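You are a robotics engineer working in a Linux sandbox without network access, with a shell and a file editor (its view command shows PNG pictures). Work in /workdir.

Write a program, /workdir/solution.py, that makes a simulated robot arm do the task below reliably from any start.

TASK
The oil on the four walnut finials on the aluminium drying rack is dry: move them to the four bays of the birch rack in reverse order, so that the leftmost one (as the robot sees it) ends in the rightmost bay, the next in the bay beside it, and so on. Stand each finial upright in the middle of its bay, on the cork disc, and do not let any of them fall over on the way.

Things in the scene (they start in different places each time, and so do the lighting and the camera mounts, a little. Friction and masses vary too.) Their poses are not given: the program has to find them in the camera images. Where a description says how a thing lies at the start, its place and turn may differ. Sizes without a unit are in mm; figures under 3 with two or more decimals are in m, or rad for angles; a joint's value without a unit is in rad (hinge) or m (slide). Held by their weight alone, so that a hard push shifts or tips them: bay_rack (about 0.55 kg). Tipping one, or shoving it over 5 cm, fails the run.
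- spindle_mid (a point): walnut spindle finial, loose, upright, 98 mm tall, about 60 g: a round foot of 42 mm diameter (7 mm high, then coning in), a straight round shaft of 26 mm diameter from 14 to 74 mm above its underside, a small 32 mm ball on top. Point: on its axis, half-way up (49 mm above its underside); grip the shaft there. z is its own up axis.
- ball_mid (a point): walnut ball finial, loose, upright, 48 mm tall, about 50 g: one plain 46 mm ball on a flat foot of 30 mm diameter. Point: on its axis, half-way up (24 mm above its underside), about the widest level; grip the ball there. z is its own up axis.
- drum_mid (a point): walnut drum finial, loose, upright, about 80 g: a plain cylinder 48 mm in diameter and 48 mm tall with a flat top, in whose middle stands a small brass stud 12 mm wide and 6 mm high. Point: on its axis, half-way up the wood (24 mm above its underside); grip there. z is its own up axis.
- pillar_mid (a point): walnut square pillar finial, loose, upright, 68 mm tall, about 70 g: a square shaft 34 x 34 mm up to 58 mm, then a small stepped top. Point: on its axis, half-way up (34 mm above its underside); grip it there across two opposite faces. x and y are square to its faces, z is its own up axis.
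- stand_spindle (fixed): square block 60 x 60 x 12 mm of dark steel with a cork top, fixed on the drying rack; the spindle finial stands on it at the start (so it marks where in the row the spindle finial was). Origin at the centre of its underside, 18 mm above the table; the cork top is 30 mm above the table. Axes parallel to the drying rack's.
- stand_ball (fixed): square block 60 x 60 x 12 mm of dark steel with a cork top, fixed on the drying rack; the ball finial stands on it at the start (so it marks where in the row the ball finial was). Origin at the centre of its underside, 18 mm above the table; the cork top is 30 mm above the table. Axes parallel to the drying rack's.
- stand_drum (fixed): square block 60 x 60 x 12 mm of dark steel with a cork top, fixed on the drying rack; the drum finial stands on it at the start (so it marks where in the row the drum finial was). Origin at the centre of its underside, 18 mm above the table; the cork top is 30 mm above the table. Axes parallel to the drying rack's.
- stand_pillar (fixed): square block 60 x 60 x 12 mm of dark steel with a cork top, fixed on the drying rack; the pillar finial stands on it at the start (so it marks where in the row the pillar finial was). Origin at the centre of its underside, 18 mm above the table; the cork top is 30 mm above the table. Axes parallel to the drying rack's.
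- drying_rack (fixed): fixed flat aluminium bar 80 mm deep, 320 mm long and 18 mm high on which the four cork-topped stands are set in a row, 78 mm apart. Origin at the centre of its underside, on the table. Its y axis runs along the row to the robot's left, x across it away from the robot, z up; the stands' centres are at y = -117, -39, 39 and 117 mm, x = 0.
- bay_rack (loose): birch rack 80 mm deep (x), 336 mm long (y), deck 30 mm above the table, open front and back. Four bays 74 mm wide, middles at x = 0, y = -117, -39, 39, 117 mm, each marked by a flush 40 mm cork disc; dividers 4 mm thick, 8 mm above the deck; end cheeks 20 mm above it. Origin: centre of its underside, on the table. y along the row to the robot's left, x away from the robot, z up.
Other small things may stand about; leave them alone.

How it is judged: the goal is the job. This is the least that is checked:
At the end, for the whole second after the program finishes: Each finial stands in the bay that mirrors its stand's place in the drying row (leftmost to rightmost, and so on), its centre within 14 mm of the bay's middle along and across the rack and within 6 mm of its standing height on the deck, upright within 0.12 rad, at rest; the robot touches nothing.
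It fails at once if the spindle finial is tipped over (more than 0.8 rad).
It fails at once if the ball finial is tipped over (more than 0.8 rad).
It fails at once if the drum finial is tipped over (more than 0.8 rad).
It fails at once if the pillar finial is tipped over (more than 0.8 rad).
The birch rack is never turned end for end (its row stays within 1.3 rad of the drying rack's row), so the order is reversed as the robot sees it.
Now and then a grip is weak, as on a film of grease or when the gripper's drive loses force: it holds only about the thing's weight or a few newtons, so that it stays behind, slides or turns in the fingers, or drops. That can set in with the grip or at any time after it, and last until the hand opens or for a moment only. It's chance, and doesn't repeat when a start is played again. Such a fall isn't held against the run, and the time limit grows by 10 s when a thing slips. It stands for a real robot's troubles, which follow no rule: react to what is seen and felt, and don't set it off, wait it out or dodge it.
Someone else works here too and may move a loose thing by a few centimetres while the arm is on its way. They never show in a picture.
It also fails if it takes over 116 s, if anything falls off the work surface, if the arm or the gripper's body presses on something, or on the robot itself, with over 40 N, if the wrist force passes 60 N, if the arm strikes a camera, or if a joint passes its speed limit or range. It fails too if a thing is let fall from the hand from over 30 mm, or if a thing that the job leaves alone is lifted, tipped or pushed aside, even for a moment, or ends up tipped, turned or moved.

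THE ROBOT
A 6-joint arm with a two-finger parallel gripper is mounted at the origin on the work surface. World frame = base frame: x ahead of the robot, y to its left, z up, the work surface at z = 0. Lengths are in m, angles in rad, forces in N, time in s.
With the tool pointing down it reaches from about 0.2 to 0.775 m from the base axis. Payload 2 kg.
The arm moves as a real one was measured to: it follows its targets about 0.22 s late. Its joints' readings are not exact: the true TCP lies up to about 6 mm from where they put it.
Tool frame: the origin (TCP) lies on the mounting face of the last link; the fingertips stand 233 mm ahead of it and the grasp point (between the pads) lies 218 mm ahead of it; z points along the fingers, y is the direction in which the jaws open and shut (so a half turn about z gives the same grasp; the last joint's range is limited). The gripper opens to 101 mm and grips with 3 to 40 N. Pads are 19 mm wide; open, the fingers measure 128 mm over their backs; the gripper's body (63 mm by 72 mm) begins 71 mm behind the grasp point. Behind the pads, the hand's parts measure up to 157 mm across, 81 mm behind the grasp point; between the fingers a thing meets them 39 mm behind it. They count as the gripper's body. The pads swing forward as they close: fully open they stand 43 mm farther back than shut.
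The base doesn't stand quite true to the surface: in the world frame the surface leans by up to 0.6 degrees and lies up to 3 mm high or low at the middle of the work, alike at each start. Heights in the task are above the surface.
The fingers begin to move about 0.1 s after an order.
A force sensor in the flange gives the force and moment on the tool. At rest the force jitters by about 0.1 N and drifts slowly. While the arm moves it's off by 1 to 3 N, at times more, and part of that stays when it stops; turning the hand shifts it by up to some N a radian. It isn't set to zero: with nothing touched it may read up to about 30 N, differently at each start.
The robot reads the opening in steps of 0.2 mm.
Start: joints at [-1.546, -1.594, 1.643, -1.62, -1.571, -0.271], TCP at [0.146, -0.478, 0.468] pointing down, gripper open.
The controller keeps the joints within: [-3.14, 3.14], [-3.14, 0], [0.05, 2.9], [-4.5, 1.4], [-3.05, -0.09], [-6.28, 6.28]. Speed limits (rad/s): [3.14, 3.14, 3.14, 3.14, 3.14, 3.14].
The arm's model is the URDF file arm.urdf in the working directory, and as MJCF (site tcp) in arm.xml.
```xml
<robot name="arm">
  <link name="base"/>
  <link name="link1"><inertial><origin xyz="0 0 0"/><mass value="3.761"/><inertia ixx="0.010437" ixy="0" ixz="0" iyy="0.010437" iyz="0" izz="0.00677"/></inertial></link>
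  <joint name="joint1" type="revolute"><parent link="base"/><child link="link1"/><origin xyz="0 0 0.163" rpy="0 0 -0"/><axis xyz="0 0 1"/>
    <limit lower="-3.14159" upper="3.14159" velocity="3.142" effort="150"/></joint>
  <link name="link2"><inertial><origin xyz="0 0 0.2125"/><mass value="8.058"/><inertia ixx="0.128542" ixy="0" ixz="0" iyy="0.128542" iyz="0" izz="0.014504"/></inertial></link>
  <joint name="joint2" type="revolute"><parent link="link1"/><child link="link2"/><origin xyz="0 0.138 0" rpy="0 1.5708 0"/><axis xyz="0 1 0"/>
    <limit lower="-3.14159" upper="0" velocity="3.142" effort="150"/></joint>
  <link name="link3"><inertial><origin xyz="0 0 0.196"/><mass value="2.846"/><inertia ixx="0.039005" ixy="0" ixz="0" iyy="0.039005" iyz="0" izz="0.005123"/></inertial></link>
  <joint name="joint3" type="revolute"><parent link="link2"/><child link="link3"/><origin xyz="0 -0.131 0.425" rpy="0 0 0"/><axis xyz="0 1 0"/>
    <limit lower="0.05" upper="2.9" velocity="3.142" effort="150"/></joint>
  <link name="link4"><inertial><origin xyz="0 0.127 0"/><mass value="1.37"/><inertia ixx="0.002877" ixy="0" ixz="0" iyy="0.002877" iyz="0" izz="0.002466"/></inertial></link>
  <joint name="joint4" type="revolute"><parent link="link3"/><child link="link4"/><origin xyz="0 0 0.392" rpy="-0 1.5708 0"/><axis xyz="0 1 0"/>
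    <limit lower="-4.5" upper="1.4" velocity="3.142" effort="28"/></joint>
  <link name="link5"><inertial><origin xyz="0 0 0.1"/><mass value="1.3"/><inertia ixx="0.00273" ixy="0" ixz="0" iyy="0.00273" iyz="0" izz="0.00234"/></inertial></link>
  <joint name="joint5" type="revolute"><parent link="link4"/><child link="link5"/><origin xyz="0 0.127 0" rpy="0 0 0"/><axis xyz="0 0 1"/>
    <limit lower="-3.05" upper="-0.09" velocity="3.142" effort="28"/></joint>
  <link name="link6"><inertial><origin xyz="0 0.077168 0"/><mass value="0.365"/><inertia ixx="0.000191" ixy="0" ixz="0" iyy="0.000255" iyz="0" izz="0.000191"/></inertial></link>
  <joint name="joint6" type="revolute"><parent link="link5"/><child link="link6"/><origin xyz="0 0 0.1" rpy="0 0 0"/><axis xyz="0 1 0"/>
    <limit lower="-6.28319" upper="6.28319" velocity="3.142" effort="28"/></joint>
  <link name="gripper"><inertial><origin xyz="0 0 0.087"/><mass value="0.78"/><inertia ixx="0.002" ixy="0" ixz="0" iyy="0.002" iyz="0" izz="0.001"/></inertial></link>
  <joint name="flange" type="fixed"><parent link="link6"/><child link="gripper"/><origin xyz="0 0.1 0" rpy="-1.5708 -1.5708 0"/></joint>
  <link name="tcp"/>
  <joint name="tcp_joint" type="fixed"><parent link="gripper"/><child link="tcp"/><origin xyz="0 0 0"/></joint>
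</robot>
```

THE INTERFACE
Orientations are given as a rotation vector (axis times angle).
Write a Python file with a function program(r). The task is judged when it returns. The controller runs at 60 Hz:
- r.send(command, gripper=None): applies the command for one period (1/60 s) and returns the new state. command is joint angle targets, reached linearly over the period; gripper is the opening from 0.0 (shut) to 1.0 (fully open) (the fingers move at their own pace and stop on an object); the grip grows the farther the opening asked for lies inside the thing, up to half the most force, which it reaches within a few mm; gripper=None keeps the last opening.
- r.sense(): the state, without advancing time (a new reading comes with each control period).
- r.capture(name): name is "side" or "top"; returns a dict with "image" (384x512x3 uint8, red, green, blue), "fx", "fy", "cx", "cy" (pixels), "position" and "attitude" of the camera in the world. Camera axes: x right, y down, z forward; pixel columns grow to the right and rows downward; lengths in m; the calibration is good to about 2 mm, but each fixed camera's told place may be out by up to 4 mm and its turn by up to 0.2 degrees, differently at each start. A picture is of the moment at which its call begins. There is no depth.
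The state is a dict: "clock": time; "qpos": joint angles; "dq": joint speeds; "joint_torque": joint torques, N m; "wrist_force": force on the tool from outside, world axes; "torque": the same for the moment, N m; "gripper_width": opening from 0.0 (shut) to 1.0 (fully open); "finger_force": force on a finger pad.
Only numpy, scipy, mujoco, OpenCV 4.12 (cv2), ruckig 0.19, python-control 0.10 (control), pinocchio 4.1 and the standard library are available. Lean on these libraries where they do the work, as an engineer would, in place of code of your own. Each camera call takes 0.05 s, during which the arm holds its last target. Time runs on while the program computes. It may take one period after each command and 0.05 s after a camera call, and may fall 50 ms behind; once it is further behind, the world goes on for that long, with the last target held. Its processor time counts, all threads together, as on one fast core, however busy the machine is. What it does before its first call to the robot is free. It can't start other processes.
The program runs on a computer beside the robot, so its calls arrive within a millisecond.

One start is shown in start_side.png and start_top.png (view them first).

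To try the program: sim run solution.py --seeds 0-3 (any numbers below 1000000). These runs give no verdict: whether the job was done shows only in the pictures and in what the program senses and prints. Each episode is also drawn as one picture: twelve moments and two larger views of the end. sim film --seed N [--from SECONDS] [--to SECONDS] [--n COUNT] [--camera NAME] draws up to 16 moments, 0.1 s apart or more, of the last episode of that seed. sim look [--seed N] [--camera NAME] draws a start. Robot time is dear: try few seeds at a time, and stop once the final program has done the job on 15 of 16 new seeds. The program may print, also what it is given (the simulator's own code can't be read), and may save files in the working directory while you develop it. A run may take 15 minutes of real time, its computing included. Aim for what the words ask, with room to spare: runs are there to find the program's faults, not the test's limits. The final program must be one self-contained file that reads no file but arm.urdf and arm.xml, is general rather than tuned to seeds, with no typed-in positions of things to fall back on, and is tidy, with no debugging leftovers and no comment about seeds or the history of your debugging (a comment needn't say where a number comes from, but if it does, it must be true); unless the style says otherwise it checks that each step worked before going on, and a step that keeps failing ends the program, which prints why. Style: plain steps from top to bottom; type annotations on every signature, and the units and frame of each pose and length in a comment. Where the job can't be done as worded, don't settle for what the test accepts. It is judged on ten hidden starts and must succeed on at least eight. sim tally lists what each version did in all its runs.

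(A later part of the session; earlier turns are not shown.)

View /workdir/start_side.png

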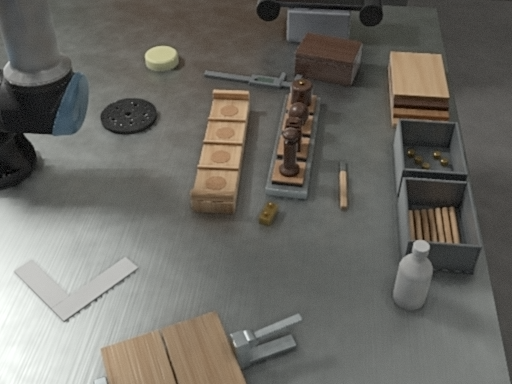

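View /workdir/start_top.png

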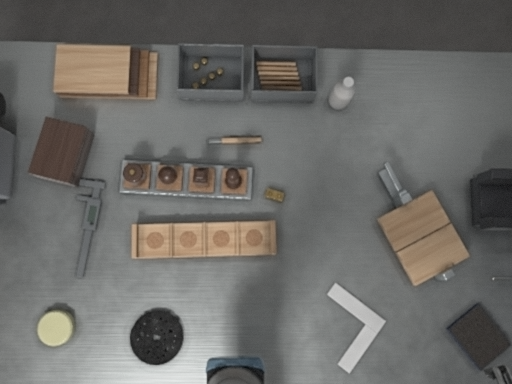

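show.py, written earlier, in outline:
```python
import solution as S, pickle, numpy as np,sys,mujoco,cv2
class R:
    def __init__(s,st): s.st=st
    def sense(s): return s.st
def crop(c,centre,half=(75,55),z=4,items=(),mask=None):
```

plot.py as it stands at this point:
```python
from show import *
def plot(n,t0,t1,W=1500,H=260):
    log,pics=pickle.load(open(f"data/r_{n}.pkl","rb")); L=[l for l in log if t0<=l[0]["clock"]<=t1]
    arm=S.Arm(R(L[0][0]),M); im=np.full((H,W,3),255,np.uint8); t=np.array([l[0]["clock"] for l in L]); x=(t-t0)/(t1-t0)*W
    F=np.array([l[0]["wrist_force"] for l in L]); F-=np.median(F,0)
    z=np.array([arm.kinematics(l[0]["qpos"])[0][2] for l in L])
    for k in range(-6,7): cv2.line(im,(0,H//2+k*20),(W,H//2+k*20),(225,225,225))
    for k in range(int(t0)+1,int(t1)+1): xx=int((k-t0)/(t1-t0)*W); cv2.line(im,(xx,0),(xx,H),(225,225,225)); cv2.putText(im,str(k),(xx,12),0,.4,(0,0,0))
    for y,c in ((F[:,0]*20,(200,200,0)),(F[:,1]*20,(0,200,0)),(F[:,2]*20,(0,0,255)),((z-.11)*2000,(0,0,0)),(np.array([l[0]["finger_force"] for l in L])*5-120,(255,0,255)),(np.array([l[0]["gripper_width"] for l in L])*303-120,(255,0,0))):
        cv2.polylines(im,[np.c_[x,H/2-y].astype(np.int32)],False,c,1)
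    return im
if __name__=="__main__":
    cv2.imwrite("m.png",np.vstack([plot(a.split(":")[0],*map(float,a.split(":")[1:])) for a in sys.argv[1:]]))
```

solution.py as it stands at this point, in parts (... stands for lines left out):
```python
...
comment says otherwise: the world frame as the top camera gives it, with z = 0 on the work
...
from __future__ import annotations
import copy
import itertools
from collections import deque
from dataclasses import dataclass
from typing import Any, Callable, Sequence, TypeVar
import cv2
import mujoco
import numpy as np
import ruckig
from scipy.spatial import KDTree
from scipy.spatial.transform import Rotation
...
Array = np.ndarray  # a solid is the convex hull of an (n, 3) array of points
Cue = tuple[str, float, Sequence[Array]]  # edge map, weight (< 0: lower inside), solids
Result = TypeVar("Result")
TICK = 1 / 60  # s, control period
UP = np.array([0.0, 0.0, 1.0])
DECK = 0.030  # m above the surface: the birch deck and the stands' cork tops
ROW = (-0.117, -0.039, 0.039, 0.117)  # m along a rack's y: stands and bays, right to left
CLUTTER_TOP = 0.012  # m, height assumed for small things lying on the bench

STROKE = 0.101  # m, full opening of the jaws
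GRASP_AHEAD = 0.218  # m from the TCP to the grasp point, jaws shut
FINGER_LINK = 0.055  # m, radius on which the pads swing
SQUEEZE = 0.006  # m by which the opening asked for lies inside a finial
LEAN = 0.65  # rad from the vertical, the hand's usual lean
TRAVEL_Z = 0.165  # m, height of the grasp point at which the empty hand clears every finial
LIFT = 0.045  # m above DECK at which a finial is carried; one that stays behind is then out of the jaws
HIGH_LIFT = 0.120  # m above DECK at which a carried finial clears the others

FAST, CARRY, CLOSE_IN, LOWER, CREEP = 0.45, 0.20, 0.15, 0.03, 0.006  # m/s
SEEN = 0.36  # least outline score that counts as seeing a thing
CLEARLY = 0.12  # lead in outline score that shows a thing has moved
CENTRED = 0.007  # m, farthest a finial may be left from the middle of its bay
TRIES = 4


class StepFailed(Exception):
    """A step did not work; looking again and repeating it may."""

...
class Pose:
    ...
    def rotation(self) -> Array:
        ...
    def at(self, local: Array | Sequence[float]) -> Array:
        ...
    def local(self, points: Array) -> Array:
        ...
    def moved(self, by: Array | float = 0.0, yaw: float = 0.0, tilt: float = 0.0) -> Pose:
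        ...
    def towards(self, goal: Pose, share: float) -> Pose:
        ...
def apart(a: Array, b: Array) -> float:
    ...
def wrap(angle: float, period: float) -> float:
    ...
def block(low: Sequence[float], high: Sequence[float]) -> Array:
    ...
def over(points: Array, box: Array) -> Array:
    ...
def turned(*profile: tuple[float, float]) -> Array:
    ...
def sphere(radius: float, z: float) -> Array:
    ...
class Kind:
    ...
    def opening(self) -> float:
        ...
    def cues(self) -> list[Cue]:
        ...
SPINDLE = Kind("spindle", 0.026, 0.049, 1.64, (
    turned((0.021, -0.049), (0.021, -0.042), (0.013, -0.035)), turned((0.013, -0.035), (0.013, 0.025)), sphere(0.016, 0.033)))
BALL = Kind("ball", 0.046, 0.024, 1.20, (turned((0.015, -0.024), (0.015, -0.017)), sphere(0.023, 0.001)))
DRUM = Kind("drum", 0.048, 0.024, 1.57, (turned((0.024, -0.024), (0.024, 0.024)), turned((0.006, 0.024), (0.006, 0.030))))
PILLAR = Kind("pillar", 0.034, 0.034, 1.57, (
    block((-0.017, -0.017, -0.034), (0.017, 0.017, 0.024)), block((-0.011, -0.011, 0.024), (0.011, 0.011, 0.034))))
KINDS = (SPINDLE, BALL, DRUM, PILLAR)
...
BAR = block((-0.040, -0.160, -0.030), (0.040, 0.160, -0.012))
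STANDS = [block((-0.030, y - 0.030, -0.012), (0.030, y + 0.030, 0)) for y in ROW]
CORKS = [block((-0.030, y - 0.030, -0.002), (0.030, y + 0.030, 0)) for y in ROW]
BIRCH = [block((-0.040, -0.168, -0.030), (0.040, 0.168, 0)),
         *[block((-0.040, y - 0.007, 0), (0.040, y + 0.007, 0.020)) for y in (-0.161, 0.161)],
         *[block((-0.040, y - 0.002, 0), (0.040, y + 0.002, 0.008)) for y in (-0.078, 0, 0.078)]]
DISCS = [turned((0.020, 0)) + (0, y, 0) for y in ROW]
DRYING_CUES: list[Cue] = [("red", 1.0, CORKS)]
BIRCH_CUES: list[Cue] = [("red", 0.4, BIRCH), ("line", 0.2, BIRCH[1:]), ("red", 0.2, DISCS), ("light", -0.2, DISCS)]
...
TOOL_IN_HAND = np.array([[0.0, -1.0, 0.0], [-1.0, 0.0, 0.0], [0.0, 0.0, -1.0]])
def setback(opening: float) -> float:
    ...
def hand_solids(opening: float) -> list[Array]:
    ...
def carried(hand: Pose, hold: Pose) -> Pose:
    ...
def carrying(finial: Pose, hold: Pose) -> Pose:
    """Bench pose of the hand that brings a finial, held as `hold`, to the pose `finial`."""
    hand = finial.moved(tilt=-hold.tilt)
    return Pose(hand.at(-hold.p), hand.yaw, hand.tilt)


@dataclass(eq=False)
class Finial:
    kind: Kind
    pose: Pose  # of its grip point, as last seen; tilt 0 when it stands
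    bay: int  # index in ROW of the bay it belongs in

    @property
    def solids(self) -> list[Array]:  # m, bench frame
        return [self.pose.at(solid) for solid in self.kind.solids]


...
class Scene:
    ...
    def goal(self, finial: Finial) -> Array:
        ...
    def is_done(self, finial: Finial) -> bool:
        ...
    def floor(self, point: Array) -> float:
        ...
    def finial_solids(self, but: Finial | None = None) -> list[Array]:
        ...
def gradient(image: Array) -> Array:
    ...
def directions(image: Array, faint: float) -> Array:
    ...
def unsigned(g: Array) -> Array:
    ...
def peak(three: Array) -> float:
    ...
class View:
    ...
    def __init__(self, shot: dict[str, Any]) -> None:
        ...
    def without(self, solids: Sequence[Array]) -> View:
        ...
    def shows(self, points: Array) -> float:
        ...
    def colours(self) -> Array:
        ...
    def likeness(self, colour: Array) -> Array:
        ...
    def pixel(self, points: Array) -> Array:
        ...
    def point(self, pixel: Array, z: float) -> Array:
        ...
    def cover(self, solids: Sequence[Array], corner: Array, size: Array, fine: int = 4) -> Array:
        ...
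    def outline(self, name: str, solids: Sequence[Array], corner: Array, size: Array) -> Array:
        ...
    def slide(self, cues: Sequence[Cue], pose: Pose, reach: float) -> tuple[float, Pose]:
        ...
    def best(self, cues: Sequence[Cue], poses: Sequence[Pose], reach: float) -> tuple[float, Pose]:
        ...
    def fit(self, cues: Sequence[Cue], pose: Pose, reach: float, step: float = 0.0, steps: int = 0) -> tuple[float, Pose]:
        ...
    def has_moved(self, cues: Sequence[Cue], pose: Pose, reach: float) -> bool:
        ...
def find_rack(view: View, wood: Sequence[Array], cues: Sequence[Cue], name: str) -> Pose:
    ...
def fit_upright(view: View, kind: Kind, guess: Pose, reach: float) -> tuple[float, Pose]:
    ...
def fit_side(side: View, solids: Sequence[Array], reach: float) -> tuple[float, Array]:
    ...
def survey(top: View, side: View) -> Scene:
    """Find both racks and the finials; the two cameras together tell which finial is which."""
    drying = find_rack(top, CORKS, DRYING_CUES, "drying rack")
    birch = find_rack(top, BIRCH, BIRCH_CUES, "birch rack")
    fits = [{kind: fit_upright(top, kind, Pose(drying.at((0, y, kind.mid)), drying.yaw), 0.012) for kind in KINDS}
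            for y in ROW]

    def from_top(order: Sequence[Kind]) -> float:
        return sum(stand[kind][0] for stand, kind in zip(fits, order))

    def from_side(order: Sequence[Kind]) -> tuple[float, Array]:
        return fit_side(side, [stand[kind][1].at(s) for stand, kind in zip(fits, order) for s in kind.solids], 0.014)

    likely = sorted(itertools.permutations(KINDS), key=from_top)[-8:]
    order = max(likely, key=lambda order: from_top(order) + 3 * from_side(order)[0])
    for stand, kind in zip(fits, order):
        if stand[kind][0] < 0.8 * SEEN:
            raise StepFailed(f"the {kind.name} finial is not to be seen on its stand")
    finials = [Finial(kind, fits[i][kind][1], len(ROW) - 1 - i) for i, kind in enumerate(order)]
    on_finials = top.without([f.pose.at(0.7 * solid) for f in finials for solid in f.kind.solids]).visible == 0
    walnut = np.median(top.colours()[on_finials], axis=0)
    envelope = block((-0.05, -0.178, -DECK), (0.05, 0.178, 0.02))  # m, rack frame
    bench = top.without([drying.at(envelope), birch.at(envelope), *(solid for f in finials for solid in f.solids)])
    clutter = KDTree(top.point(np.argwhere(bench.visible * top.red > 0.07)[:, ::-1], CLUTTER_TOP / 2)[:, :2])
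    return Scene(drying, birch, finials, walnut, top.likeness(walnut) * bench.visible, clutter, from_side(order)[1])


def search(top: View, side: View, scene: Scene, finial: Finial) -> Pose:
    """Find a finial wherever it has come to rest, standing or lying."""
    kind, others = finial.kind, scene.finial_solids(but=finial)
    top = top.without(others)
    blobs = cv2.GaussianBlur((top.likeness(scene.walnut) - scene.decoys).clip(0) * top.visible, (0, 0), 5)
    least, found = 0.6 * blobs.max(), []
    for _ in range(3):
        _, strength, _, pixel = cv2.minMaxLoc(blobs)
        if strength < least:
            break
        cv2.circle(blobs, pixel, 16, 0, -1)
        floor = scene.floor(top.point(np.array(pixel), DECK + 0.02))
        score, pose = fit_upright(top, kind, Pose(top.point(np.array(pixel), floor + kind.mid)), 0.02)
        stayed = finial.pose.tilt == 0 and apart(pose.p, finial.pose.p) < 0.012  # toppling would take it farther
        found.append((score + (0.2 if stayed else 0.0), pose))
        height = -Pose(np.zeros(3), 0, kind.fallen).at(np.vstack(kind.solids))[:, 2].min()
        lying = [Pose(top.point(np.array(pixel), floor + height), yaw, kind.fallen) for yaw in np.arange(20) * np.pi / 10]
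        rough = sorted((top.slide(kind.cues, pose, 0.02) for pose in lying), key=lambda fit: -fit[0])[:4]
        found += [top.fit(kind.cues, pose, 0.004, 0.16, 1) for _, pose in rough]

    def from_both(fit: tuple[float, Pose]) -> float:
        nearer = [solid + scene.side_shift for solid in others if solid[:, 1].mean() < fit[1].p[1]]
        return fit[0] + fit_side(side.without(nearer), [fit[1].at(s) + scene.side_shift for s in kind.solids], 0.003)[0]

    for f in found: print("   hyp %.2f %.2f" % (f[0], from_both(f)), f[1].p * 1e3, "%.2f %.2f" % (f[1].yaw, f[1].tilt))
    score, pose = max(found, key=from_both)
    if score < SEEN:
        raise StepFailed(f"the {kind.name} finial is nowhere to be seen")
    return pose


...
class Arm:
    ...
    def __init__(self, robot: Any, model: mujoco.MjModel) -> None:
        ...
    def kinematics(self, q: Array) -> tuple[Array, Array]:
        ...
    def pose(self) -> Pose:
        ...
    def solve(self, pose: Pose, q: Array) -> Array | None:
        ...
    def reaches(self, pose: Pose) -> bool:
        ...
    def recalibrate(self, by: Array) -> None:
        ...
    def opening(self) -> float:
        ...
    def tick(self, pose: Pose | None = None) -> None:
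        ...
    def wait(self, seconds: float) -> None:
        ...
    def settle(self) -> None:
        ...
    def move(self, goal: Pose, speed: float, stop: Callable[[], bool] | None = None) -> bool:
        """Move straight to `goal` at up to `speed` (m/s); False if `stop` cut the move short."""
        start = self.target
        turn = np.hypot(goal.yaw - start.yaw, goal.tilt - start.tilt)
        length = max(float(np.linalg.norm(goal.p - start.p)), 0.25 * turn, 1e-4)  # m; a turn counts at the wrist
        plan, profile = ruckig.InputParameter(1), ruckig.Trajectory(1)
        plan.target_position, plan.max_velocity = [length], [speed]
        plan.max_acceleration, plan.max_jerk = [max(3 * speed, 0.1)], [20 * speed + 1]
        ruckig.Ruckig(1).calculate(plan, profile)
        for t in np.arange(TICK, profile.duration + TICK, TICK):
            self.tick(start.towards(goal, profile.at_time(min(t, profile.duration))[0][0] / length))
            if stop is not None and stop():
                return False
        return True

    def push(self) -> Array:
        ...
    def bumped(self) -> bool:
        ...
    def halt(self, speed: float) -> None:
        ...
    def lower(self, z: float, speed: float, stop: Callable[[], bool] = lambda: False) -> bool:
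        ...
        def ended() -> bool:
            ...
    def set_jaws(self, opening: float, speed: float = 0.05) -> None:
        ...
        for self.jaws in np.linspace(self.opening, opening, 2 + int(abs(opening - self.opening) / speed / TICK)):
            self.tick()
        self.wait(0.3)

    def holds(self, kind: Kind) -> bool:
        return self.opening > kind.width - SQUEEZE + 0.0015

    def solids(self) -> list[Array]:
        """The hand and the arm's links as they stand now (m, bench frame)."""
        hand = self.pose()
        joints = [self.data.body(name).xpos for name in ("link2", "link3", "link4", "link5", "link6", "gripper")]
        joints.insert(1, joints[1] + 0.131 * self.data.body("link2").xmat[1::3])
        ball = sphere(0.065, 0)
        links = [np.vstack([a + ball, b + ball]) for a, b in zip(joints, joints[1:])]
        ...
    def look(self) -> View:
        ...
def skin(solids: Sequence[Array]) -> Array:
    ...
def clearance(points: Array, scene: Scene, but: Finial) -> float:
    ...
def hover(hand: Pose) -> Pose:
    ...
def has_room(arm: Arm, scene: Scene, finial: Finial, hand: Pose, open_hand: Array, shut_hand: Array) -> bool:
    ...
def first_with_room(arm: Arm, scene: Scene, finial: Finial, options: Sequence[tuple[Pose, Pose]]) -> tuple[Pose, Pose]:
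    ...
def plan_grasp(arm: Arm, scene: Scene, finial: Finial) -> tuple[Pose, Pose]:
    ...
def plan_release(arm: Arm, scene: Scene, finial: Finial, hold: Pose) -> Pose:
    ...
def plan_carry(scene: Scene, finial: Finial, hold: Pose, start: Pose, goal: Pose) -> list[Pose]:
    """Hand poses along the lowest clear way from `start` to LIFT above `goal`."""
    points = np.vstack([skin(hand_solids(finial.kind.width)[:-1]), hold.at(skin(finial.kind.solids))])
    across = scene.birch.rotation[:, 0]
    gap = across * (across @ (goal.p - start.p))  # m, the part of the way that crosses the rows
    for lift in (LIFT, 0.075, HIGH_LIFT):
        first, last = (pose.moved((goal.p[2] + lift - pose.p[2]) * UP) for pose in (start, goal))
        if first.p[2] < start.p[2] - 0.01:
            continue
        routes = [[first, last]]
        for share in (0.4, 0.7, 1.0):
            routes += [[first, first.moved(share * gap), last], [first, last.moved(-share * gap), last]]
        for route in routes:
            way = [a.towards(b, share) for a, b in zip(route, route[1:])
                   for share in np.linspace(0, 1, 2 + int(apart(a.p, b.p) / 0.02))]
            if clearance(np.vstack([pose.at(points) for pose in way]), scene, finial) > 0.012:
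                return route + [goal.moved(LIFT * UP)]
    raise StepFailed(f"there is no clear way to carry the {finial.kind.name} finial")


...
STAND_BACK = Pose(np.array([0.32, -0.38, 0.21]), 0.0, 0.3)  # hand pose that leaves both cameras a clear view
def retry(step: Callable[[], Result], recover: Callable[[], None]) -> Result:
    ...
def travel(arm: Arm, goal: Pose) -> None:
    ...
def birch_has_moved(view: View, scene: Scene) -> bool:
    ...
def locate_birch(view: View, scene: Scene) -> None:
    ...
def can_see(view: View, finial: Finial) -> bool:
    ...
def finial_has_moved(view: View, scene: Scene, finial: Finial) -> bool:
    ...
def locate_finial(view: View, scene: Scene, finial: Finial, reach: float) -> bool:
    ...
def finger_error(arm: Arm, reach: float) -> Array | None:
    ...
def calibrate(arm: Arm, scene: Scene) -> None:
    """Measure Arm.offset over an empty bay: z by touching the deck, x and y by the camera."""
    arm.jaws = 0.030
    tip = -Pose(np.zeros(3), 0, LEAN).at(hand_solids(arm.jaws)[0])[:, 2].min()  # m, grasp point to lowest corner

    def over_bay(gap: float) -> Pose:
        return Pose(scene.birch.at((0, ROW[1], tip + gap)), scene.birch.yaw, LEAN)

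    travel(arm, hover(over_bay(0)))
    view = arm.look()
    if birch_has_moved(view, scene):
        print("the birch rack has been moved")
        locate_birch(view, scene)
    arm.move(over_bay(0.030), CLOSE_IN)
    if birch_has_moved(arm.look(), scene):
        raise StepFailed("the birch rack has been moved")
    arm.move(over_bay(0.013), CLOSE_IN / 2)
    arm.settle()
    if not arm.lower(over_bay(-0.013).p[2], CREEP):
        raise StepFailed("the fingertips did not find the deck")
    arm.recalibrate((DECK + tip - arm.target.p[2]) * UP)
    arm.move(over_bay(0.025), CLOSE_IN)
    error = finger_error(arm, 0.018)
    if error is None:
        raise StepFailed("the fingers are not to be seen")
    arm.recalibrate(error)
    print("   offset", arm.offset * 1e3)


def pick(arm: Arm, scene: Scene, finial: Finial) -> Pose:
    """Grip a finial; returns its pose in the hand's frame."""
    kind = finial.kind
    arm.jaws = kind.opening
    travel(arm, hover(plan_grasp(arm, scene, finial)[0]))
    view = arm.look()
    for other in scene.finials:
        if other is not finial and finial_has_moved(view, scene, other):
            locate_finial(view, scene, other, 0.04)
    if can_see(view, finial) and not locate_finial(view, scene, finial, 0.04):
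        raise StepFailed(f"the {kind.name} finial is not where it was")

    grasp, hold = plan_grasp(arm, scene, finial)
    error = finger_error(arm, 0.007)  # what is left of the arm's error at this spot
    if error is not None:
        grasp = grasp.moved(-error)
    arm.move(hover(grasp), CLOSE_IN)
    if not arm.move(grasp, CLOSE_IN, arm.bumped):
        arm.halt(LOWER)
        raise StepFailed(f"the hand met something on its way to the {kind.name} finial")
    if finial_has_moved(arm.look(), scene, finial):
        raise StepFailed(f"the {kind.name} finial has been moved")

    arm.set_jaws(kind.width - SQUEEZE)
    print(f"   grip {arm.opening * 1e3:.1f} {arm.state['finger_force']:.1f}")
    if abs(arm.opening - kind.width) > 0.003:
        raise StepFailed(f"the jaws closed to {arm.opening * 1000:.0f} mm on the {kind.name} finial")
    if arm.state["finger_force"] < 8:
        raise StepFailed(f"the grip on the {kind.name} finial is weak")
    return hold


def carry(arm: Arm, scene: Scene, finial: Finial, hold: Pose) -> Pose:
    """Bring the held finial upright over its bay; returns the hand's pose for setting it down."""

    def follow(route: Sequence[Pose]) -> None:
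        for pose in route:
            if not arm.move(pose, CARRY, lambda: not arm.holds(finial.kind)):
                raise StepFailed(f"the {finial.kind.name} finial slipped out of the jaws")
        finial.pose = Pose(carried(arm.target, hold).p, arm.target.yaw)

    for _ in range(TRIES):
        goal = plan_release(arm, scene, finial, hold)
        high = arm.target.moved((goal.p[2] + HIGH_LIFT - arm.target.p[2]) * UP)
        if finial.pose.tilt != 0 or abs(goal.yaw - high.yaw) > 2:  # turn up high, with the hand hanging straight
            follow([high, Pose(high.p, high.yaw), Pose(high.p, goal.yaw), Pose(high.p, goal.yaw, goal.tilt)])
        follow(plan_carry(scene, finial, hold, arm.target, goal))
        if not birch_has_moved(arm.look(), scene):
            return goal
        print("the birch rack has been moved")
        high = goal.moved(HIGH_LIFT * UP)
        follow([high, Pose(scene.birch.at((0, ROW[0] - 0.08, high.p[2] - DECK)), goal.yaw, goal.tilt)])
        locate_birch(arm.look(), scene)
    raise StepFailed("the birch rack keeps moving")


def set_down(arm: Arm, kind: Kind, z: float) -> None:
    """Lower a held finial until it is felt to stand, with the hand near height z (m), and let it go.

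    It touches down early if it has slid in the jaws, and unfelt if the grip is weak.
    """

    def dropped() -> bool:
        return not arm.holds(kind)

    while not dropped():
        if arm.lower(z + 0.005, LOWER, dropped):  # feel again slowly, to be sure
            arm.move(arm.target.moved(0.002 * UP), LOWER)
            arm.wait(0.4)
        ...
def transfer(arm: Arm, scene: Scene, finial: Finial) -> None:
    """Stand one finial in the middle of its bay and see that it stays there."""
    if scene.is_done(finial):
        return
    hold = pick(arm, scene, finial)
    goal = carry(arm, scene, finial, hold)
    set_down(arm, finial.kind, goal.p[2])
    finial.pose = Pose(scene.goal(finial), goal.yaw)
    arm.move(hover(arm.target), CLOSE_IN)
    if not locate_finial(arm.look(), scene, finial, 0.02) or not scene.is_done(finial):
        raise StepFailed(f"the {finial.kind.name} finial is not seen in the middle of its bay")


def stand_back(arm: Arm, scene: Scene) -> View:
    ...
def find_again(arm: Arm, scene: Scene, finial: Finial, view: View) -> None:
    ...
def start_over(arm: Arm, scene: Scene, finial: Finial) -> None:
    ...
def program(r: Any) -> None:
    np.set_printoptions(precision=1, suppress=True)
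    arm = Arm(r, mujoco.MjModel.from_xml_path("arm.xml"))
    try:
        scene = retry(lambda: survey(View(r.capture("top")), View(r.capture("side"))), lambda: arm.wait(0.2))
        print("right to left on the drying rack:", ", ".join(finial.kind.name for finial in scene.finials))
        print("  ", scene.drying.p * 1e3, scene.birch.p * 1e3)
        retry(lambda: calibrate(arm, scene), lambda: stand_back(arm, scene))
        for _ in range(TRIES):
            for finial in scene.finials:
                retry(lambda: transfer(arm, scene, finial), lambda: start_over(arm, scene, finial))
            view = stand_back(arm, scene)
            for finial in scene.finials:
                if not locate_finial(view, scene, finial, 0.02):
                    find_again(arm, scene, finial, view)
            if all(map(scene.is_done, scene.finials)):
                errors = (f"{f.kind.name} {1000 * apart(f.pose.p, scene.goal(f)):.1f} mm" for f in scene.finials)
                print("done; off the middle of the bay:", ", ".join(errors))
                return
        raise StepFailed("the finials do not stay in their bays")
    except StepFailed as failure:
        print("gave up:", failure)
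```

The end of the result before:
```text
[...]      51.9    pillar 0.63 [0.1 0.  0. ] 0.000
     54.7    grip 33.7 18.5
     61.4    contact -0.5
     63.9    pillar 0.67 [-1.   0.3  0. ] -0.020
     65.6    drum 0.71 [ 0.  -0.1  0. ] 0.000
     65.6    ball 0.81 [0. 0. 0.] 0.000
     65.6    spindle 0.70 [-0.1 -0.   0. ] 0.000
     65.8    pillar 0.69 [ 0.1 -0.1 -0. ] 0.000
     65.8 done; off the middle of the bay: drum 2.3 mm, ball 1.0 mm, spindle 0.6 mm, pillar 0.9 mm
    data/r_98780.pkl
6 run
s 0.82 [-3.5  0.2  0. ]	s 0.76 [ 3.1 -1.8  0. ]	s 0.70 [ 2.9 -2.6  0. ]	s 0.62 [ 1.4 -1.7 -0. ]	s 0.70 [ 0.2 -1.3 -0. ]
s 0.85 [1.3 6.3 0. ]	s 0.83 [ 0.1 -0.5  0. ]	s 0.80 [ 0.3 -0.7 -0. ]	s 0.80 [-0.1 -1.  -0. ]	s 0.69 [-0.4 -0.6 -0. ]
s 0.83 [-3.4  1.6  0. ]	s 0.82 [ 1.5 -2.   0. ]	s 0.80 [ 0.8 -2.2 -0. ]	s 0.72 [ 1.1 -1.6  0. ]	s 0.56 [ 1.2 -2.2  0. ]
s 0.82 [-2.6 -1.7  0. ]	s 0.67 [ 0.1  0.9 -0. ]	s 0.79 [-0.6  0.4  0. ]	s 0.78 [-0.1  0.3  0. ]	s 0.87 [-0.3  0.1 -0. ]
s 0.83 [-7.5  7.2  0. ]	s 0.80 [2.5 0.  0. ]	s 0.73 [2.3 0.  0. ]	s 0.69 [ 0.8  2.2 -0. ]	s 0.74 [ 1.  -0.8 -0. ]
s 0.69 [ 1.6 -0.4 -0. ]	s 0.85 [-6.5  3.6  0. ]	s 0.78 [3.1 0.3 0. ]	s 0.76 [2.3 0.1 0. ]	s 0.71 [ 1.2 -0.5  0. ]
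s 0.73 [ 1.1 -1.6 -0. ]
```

```bash
cd /workdir; python3 plot.py 73118:52:64 47998:29:39 40185:53:64 45622:51:56; cp m.png m2.png; cat > fin.py <<'E'
from show import *
ims=[]
for n in sys.argv[1:]:
    log,pics=pickle.load(open(f"data/r_{n}.pkl","rb")); sc=S.survey(S.View(pics[0][2]),S.View(pics[1][2])); c=[p[2] for p in pics if p[0]=="top"][-1]
    B=S.View(c).fit(S.BIRCH_CUES,sc.birch,.06,.05,3)[1]
    a=crop(c,B.p,(80,33),5,[B.at(d) for d in S.DISCS]); b=crop(pickle.load(open(f"data/r_{n}.pkl.side","rb")),B.p+[0,0,.02],(40,82),2)
    cv2.putText(a,n+" "+" ".join(f.kind.name for f in sc.finials),(5,20),0,.6,(0,255,255),2); ims.append(np.hstack([a,np.pad(b,((0,2),(0,0),(0,0)))]))
grid(ims,2)
E
python3 fin.py 40185 34635 73118 47998 45622 98780
```

View /workdir/m2.png

View /workdir/m.png

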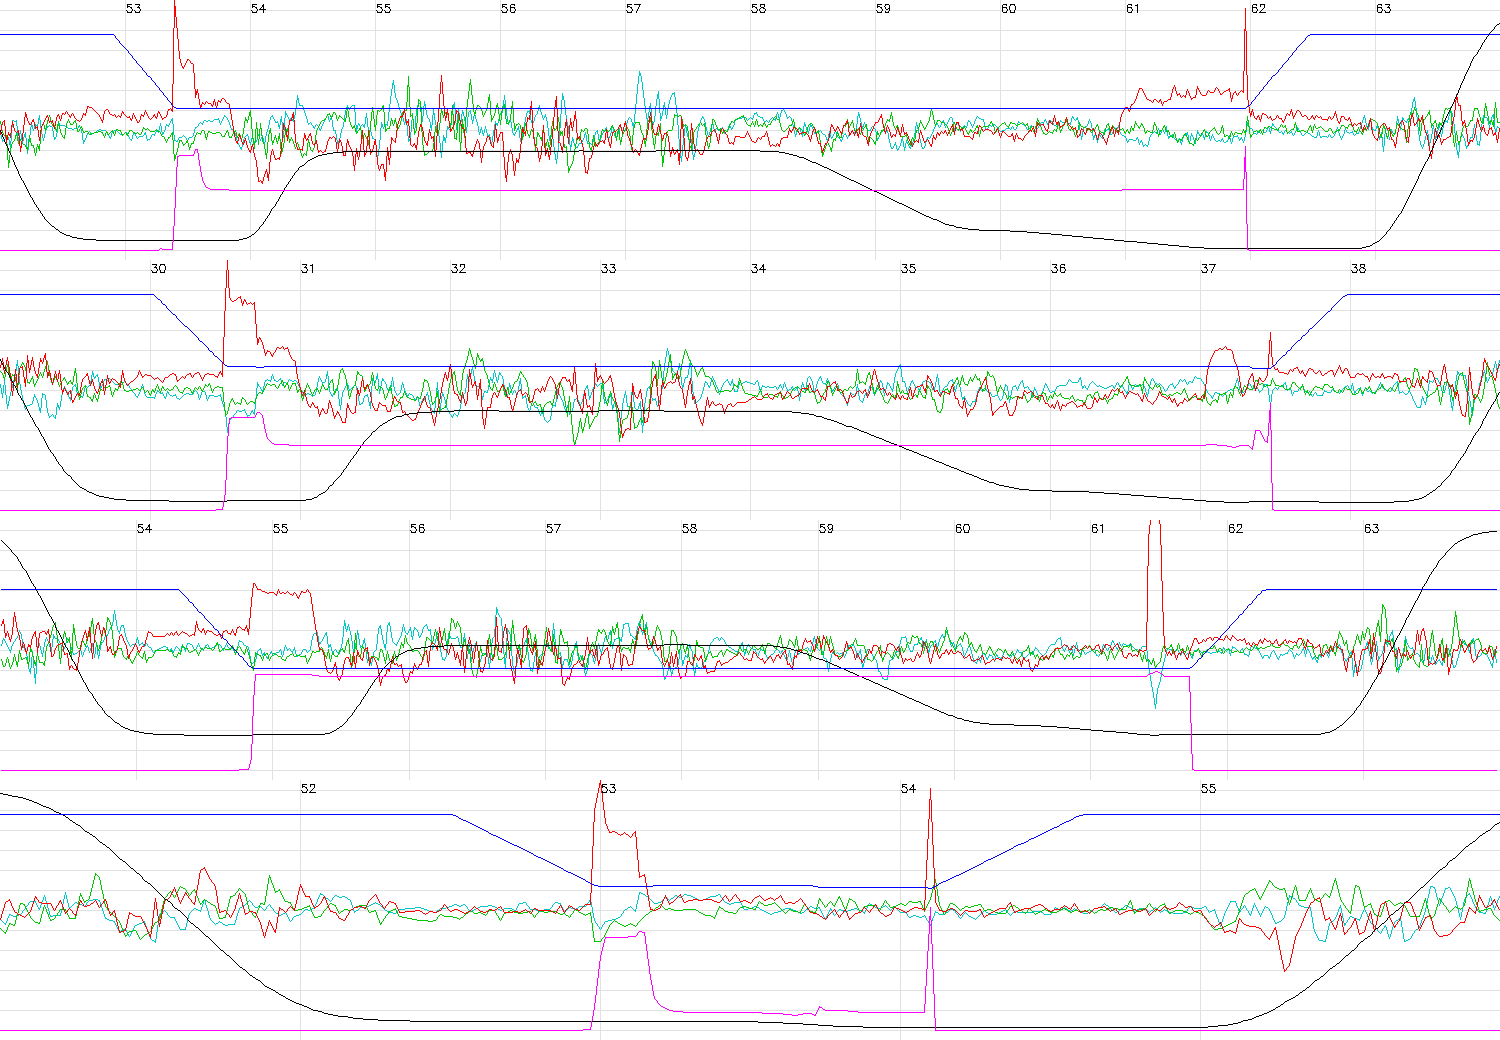

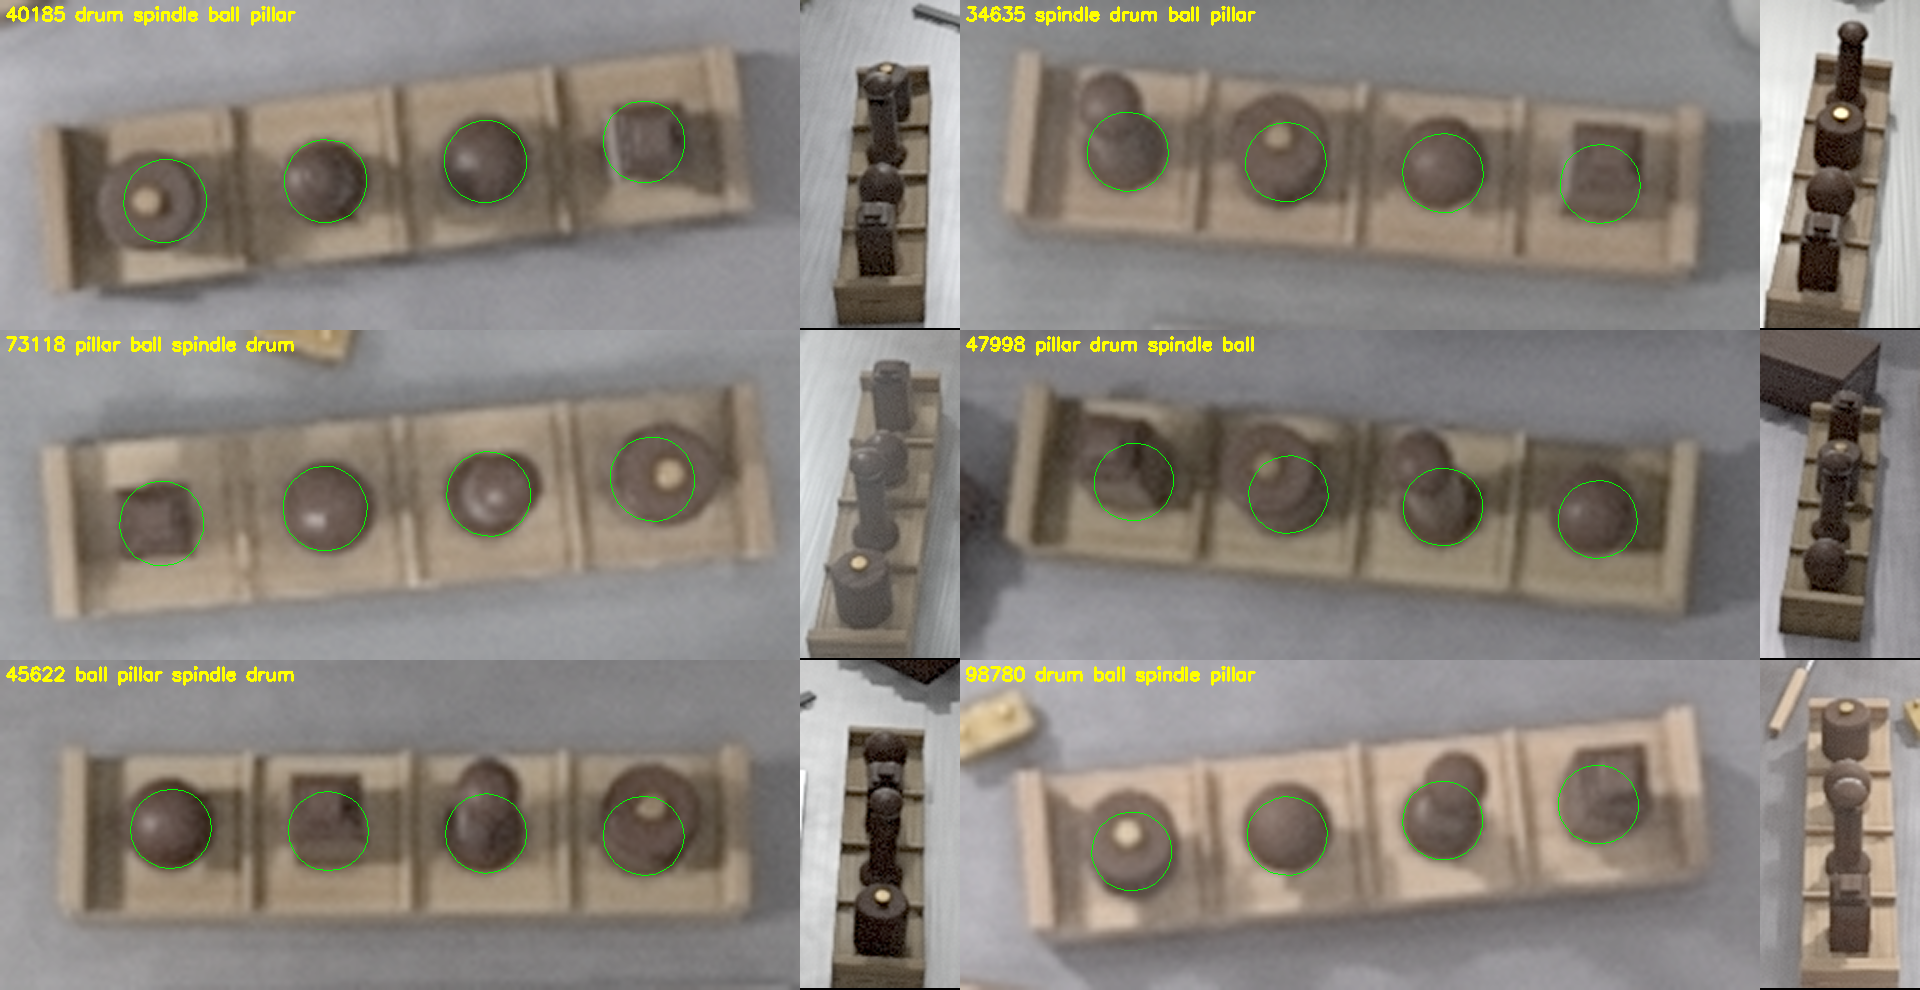

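```bash
cd /workdir; python3 - <<'E'
exec(open("ed.py").read())
import re
rep("CENTRED = 0.007","CENTRED = 0.008")
rep("LEAN = 0.65","FIRM = 15.0  # N on a pad; a sound grip gives more\nLEAN = 0.65")
span("    arm.set_jaws(kind.width - SQUEEZE)","def carry(",'''    for _ in range(TRIES):
        arm.set_jaws(kind.width - SQUEEZE)
        if abs(arm.opening - kind.width) > 0.003:
            raise StepFailed(f"the jaws closed to {arm.opening * 1000:.0f} mm on the {kind.name} finial")
        if arm.grips_firmly():
            return hold
        print(f"the grip on the {kind.name} finial is weak; gripping again")
        arm.set_jaws(kind.opening)
    raise StepFailed(f"the grip on the {kind.name} finial stays weak")


def lift(arm: Arm, finial: Finial) -> None:
    """Raise the gripped finial straight up, and put it back if the grip gives way."""
    kind, grasp = finial.kind, arm.target
    if not arm.move(grasp.moved(LIFT * UP), CARRY, lambda: not arm.holds(kind)):
        raise StepFailed(f"the {kind.name} finial stayed behind")
    arm.wait(0.2)
    if not arm.grips_firmly():
        set_down(arm, kind, grasp.p[2])
        raise StepFailed(f"the grip on the {kind.name} finial gave way")


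''')
rep("    goal = carry(arm, scene, finial, hold)\n","    lift(arm, finial)\n    goal = carry(arm, scene, finial, hold)\n")
rep("for lift in (LIFT, 0.075, HIGH_LIFT):","for height in (LIFT, 0.075, HIGH_LIFT):  # m of the finial's underside above DECK")
rep("goal.p[2] + lift - pose","goal.p[2] + height - pose")
rep('''    def solids(self) -> list[Array]:
        """The hand and''','''    def grips_firmly(self) -> bool:
        return bool(self.state["finger_force"] > FIRM)

    def solids(self) -> list[Array]:
        """The hand and''')
rep('''    if not locate_finial(arm.look(), scene, finial, 0.02) or not scene.is_done(finial):
''','''    view = arm.look()
    if can_see(view, finial) and not (locate_finial(view, scene, finial, 0.02) and scene.is_done(finial)):
''')
rep("max(likely, key=lambda order: from_top(order) + 3 * from_side(order)[0])","max(likely, key=lambda kinds: from_top(kinds) + 3 * from_side(kinds)[0])")
rep('''        start = self.target
''','''        start = self.target
''') if False else None
save(); open("v2.py","w").write(s)
s="".join(l for l in s.splitlines(True) if not re.search(r'print\(f?"  |set_printoptions',l))
rep("[0]\n\n    score, pose = max(found","[0]\n\n    score, pose = max(found")
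save()
E
grep -n "print" solution.py; awk 'length>125{print FILENAME": "FNR": "length}' solution.py
cat > t12.py <<'E'
import solution as S, numpy as np, mujoco, collections
from scipy.spatial import KDTree
M=mujoco.MjModel.from_xml_path("arm.xml"); rng=np.random.default_rng(0)
class R:
    def __init__(s): s.q=np.array([-1.546, -1.594, 1.643, -1.62, -1.571, -0.271]); s.n=0
    def sense(s): return dict(qpos=s.q,wrist_force=np.zeros(3),gripper_width=.5)
    def send(s,q,g): s.q=q; s.n+=1; return s.sense()
cnt=collections.Counter()
for it in range(150):
    near=rng.uniform(.39,.6); far=rng.choice([rng.uniform(near+.095,.73),.73]); xs=[near,far][::rng.choice([1,-1])]
    P=[S.Pose(np.array([x,rng.choice([-.17,.17,rng.uniform(-.16,.16)]),.03]),rng.uniform(-.15,.15)) for x in xs]
    if S.apart(P[0].p*[1,0,0],P[1].p*[1,0,0])<.095+.17*abs(P[0].yaw-P[1].yaw): continue
    F=[S.Finial(k,S.Pose(P[0].at((0,S.ROW[i],k.mid)),P[0].yaw+rng.uniform(-.4,.4)),3-i) for i,k in enumerate([S.KINDS[j] for j in rng.permutation(4)])]
    sc=S.Scene(*P,F,None,None,KDTree([[5,5]]),None); arm=S.Arm(R(),M); st="cal"
    try:
        c=S.Pose(sc.birch.at((0,S.ROW[1],.02)),sc.birch.yaw,S.LEAN); S.travel(arm,S.hover(c)); arm.move(c,.3)
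        for f in F:
            st=f.kind.name; g,h=S.plan_grasp(arm,sc,f); S.travel(arm,S.hover(g)); arm.move(g,.3); arm.move(g.moved(.045*S.UP),.3)
            goal=S.plan_release(arm,sc,f,h); cnt[(round(g.tilt,2),round(abs(S.wrap(goal.yaw-sc.birch.yaw,6.283)),1))]+=1
            for p in S.plan_carry(sc,f,h,arm.target,goal)+[goal]: arm.move(p,.4)
            f.pose=S.Pose(sc.goal(f),goal.yaw)
        S.travel(arm,S.STAND_BACK); cnt["ok"]+=1
    except S.StepFailed as e: print(st,e,P[0].p.round(2),round(P[0].yaw,2),P[1].p.round(2),round(P[1].yaw,2),arm.target.p.round(2))
print(cnt)
E
python3 t12.py
cat > t13.py <<'E'
from show import *
for n in "40185 34635 73118 47998 45622 98780".split():
    log,pics=pickle.load(open(f"data/r_{n}.pkl","rb")); sc=S.survey(S.View(pics[0][2]),S.View(pics[1][2])); T=S.View([p[2] for p in pics if p[0]=="top"][-1]); D=S.View(pickle.load(open(f"data/r_{n}.pkl.side","rb")))
    sc.birch=T.fit(S.BIRCH_CUES,sc.birch,.06,.05,3)[1]; old=[f.pose for f in sc.finials]; out=[]
    for f in sc.finials: f.pose=S.Pose(sc.goal(f),sc.birch.yaw)
    for f,o in zip(sc.finials,old):
        keep=f.pose; f.pose=o; p=S.search(T,D,sc,f); f.pose=keep; out.append((f.kind.name,p.tilt,round(S.apart(p.p,keep.p)*1e3)))
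    print(n,out)
E
python3 t13.py
```

```text
710:            print(f"{failure}; trying again")
778:        print("the birch rack has been moved")
824:        print(f"the grip on the {kind.name} finial is weak; gripping again")
857:        print("the birch rack has been moved")
913:    print(f"the {finial.kind.name} finial is {how} at x = {finial.pose.p[0]:.3f} m, y = {finial.pose.p[1]:.3f} m")
930:        print("right to left on the drying rack:", ", ".join(finial.kind.name for finial in scene.finials))
941:                print("done; off the middle of the bay:", ", ".join(errors))
945:        print("gave up:", failure)
solution.py: 141: 126
cal the arm cannot follow the path [0.56 0.07 0.03] 0.13 [ 0.73 -0.17  0.03] 0.13 [ 0.69 -0.27  0.17]
cal the arm cannot follow the path [ 0.58 -0.17  0.03] -0.09 [ 0.72 -0.17  0.03] 0.07 [ 0.71 -0.26  0.17]
ball there is no room for the hand at the ball finial [ 0.47 -0.17  0.03] 0.09 [ 0.73 -0.12  0.03] 0.11 [ 0.46 -0.05  0.1 ]
cal the arm cannot follow the path [0.53 0.17 0.03] 0.01 [ 0.73 -0.17  0.03] 0.05 [ 0.72 -0.26  0.17]
ball there is no room for the hand at the ball finial [0.52 0.17 0.03] 0.08 [ 0.73 -0.17  0.03] -0.13 [0.51 0.29 0.1 ]
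cal the arm cannot follow the path [0.43 0.17 0.03] 0.03 [ 0.73 -0.17  0.03] 0.14 [ 0.69 -0.27  0.17]
Counter({(0.65, 0.0): 486, 'ok': 132, (0.3, 0.0): 27, (0.65, 3.1): 9, (-0.65, 3.1): 7, (0.0, 0.0): 3, (0.65, 0.6): 2})
40185 [('drum', 0.0, 3), ('spindle', 0.0, 1), ('ball', 0.0, 1), ('pillar', 0.0, 3)]
34635 [('spindle', 0.0, 1), ('drum', 0.0, 2), ('ball', 0.0, 2), ('pillar', 0.0, 3)]
73118 [('pillar', 0.0, 1), ('ball', 0.0, 1), ('spindle', 0.0, 1), ('drum', 0.0, 1)]
47998 [('pillar', 0.0, 2), ('drum', 0.0, 2), ('spindle', 0.0, 1), ('ball', 0.0, 3)]
45622 [('ball', 0.0, 4), ('pillar', 0.0, 3), ('spindle', 0.0, 2), ('drum', 0.0, 2)]
98780 [('drum', 0.0, 1), ('ball', 0.0, 1), ('spindle', 0.0, 1), ('pillar', 0.0, 1)]
```

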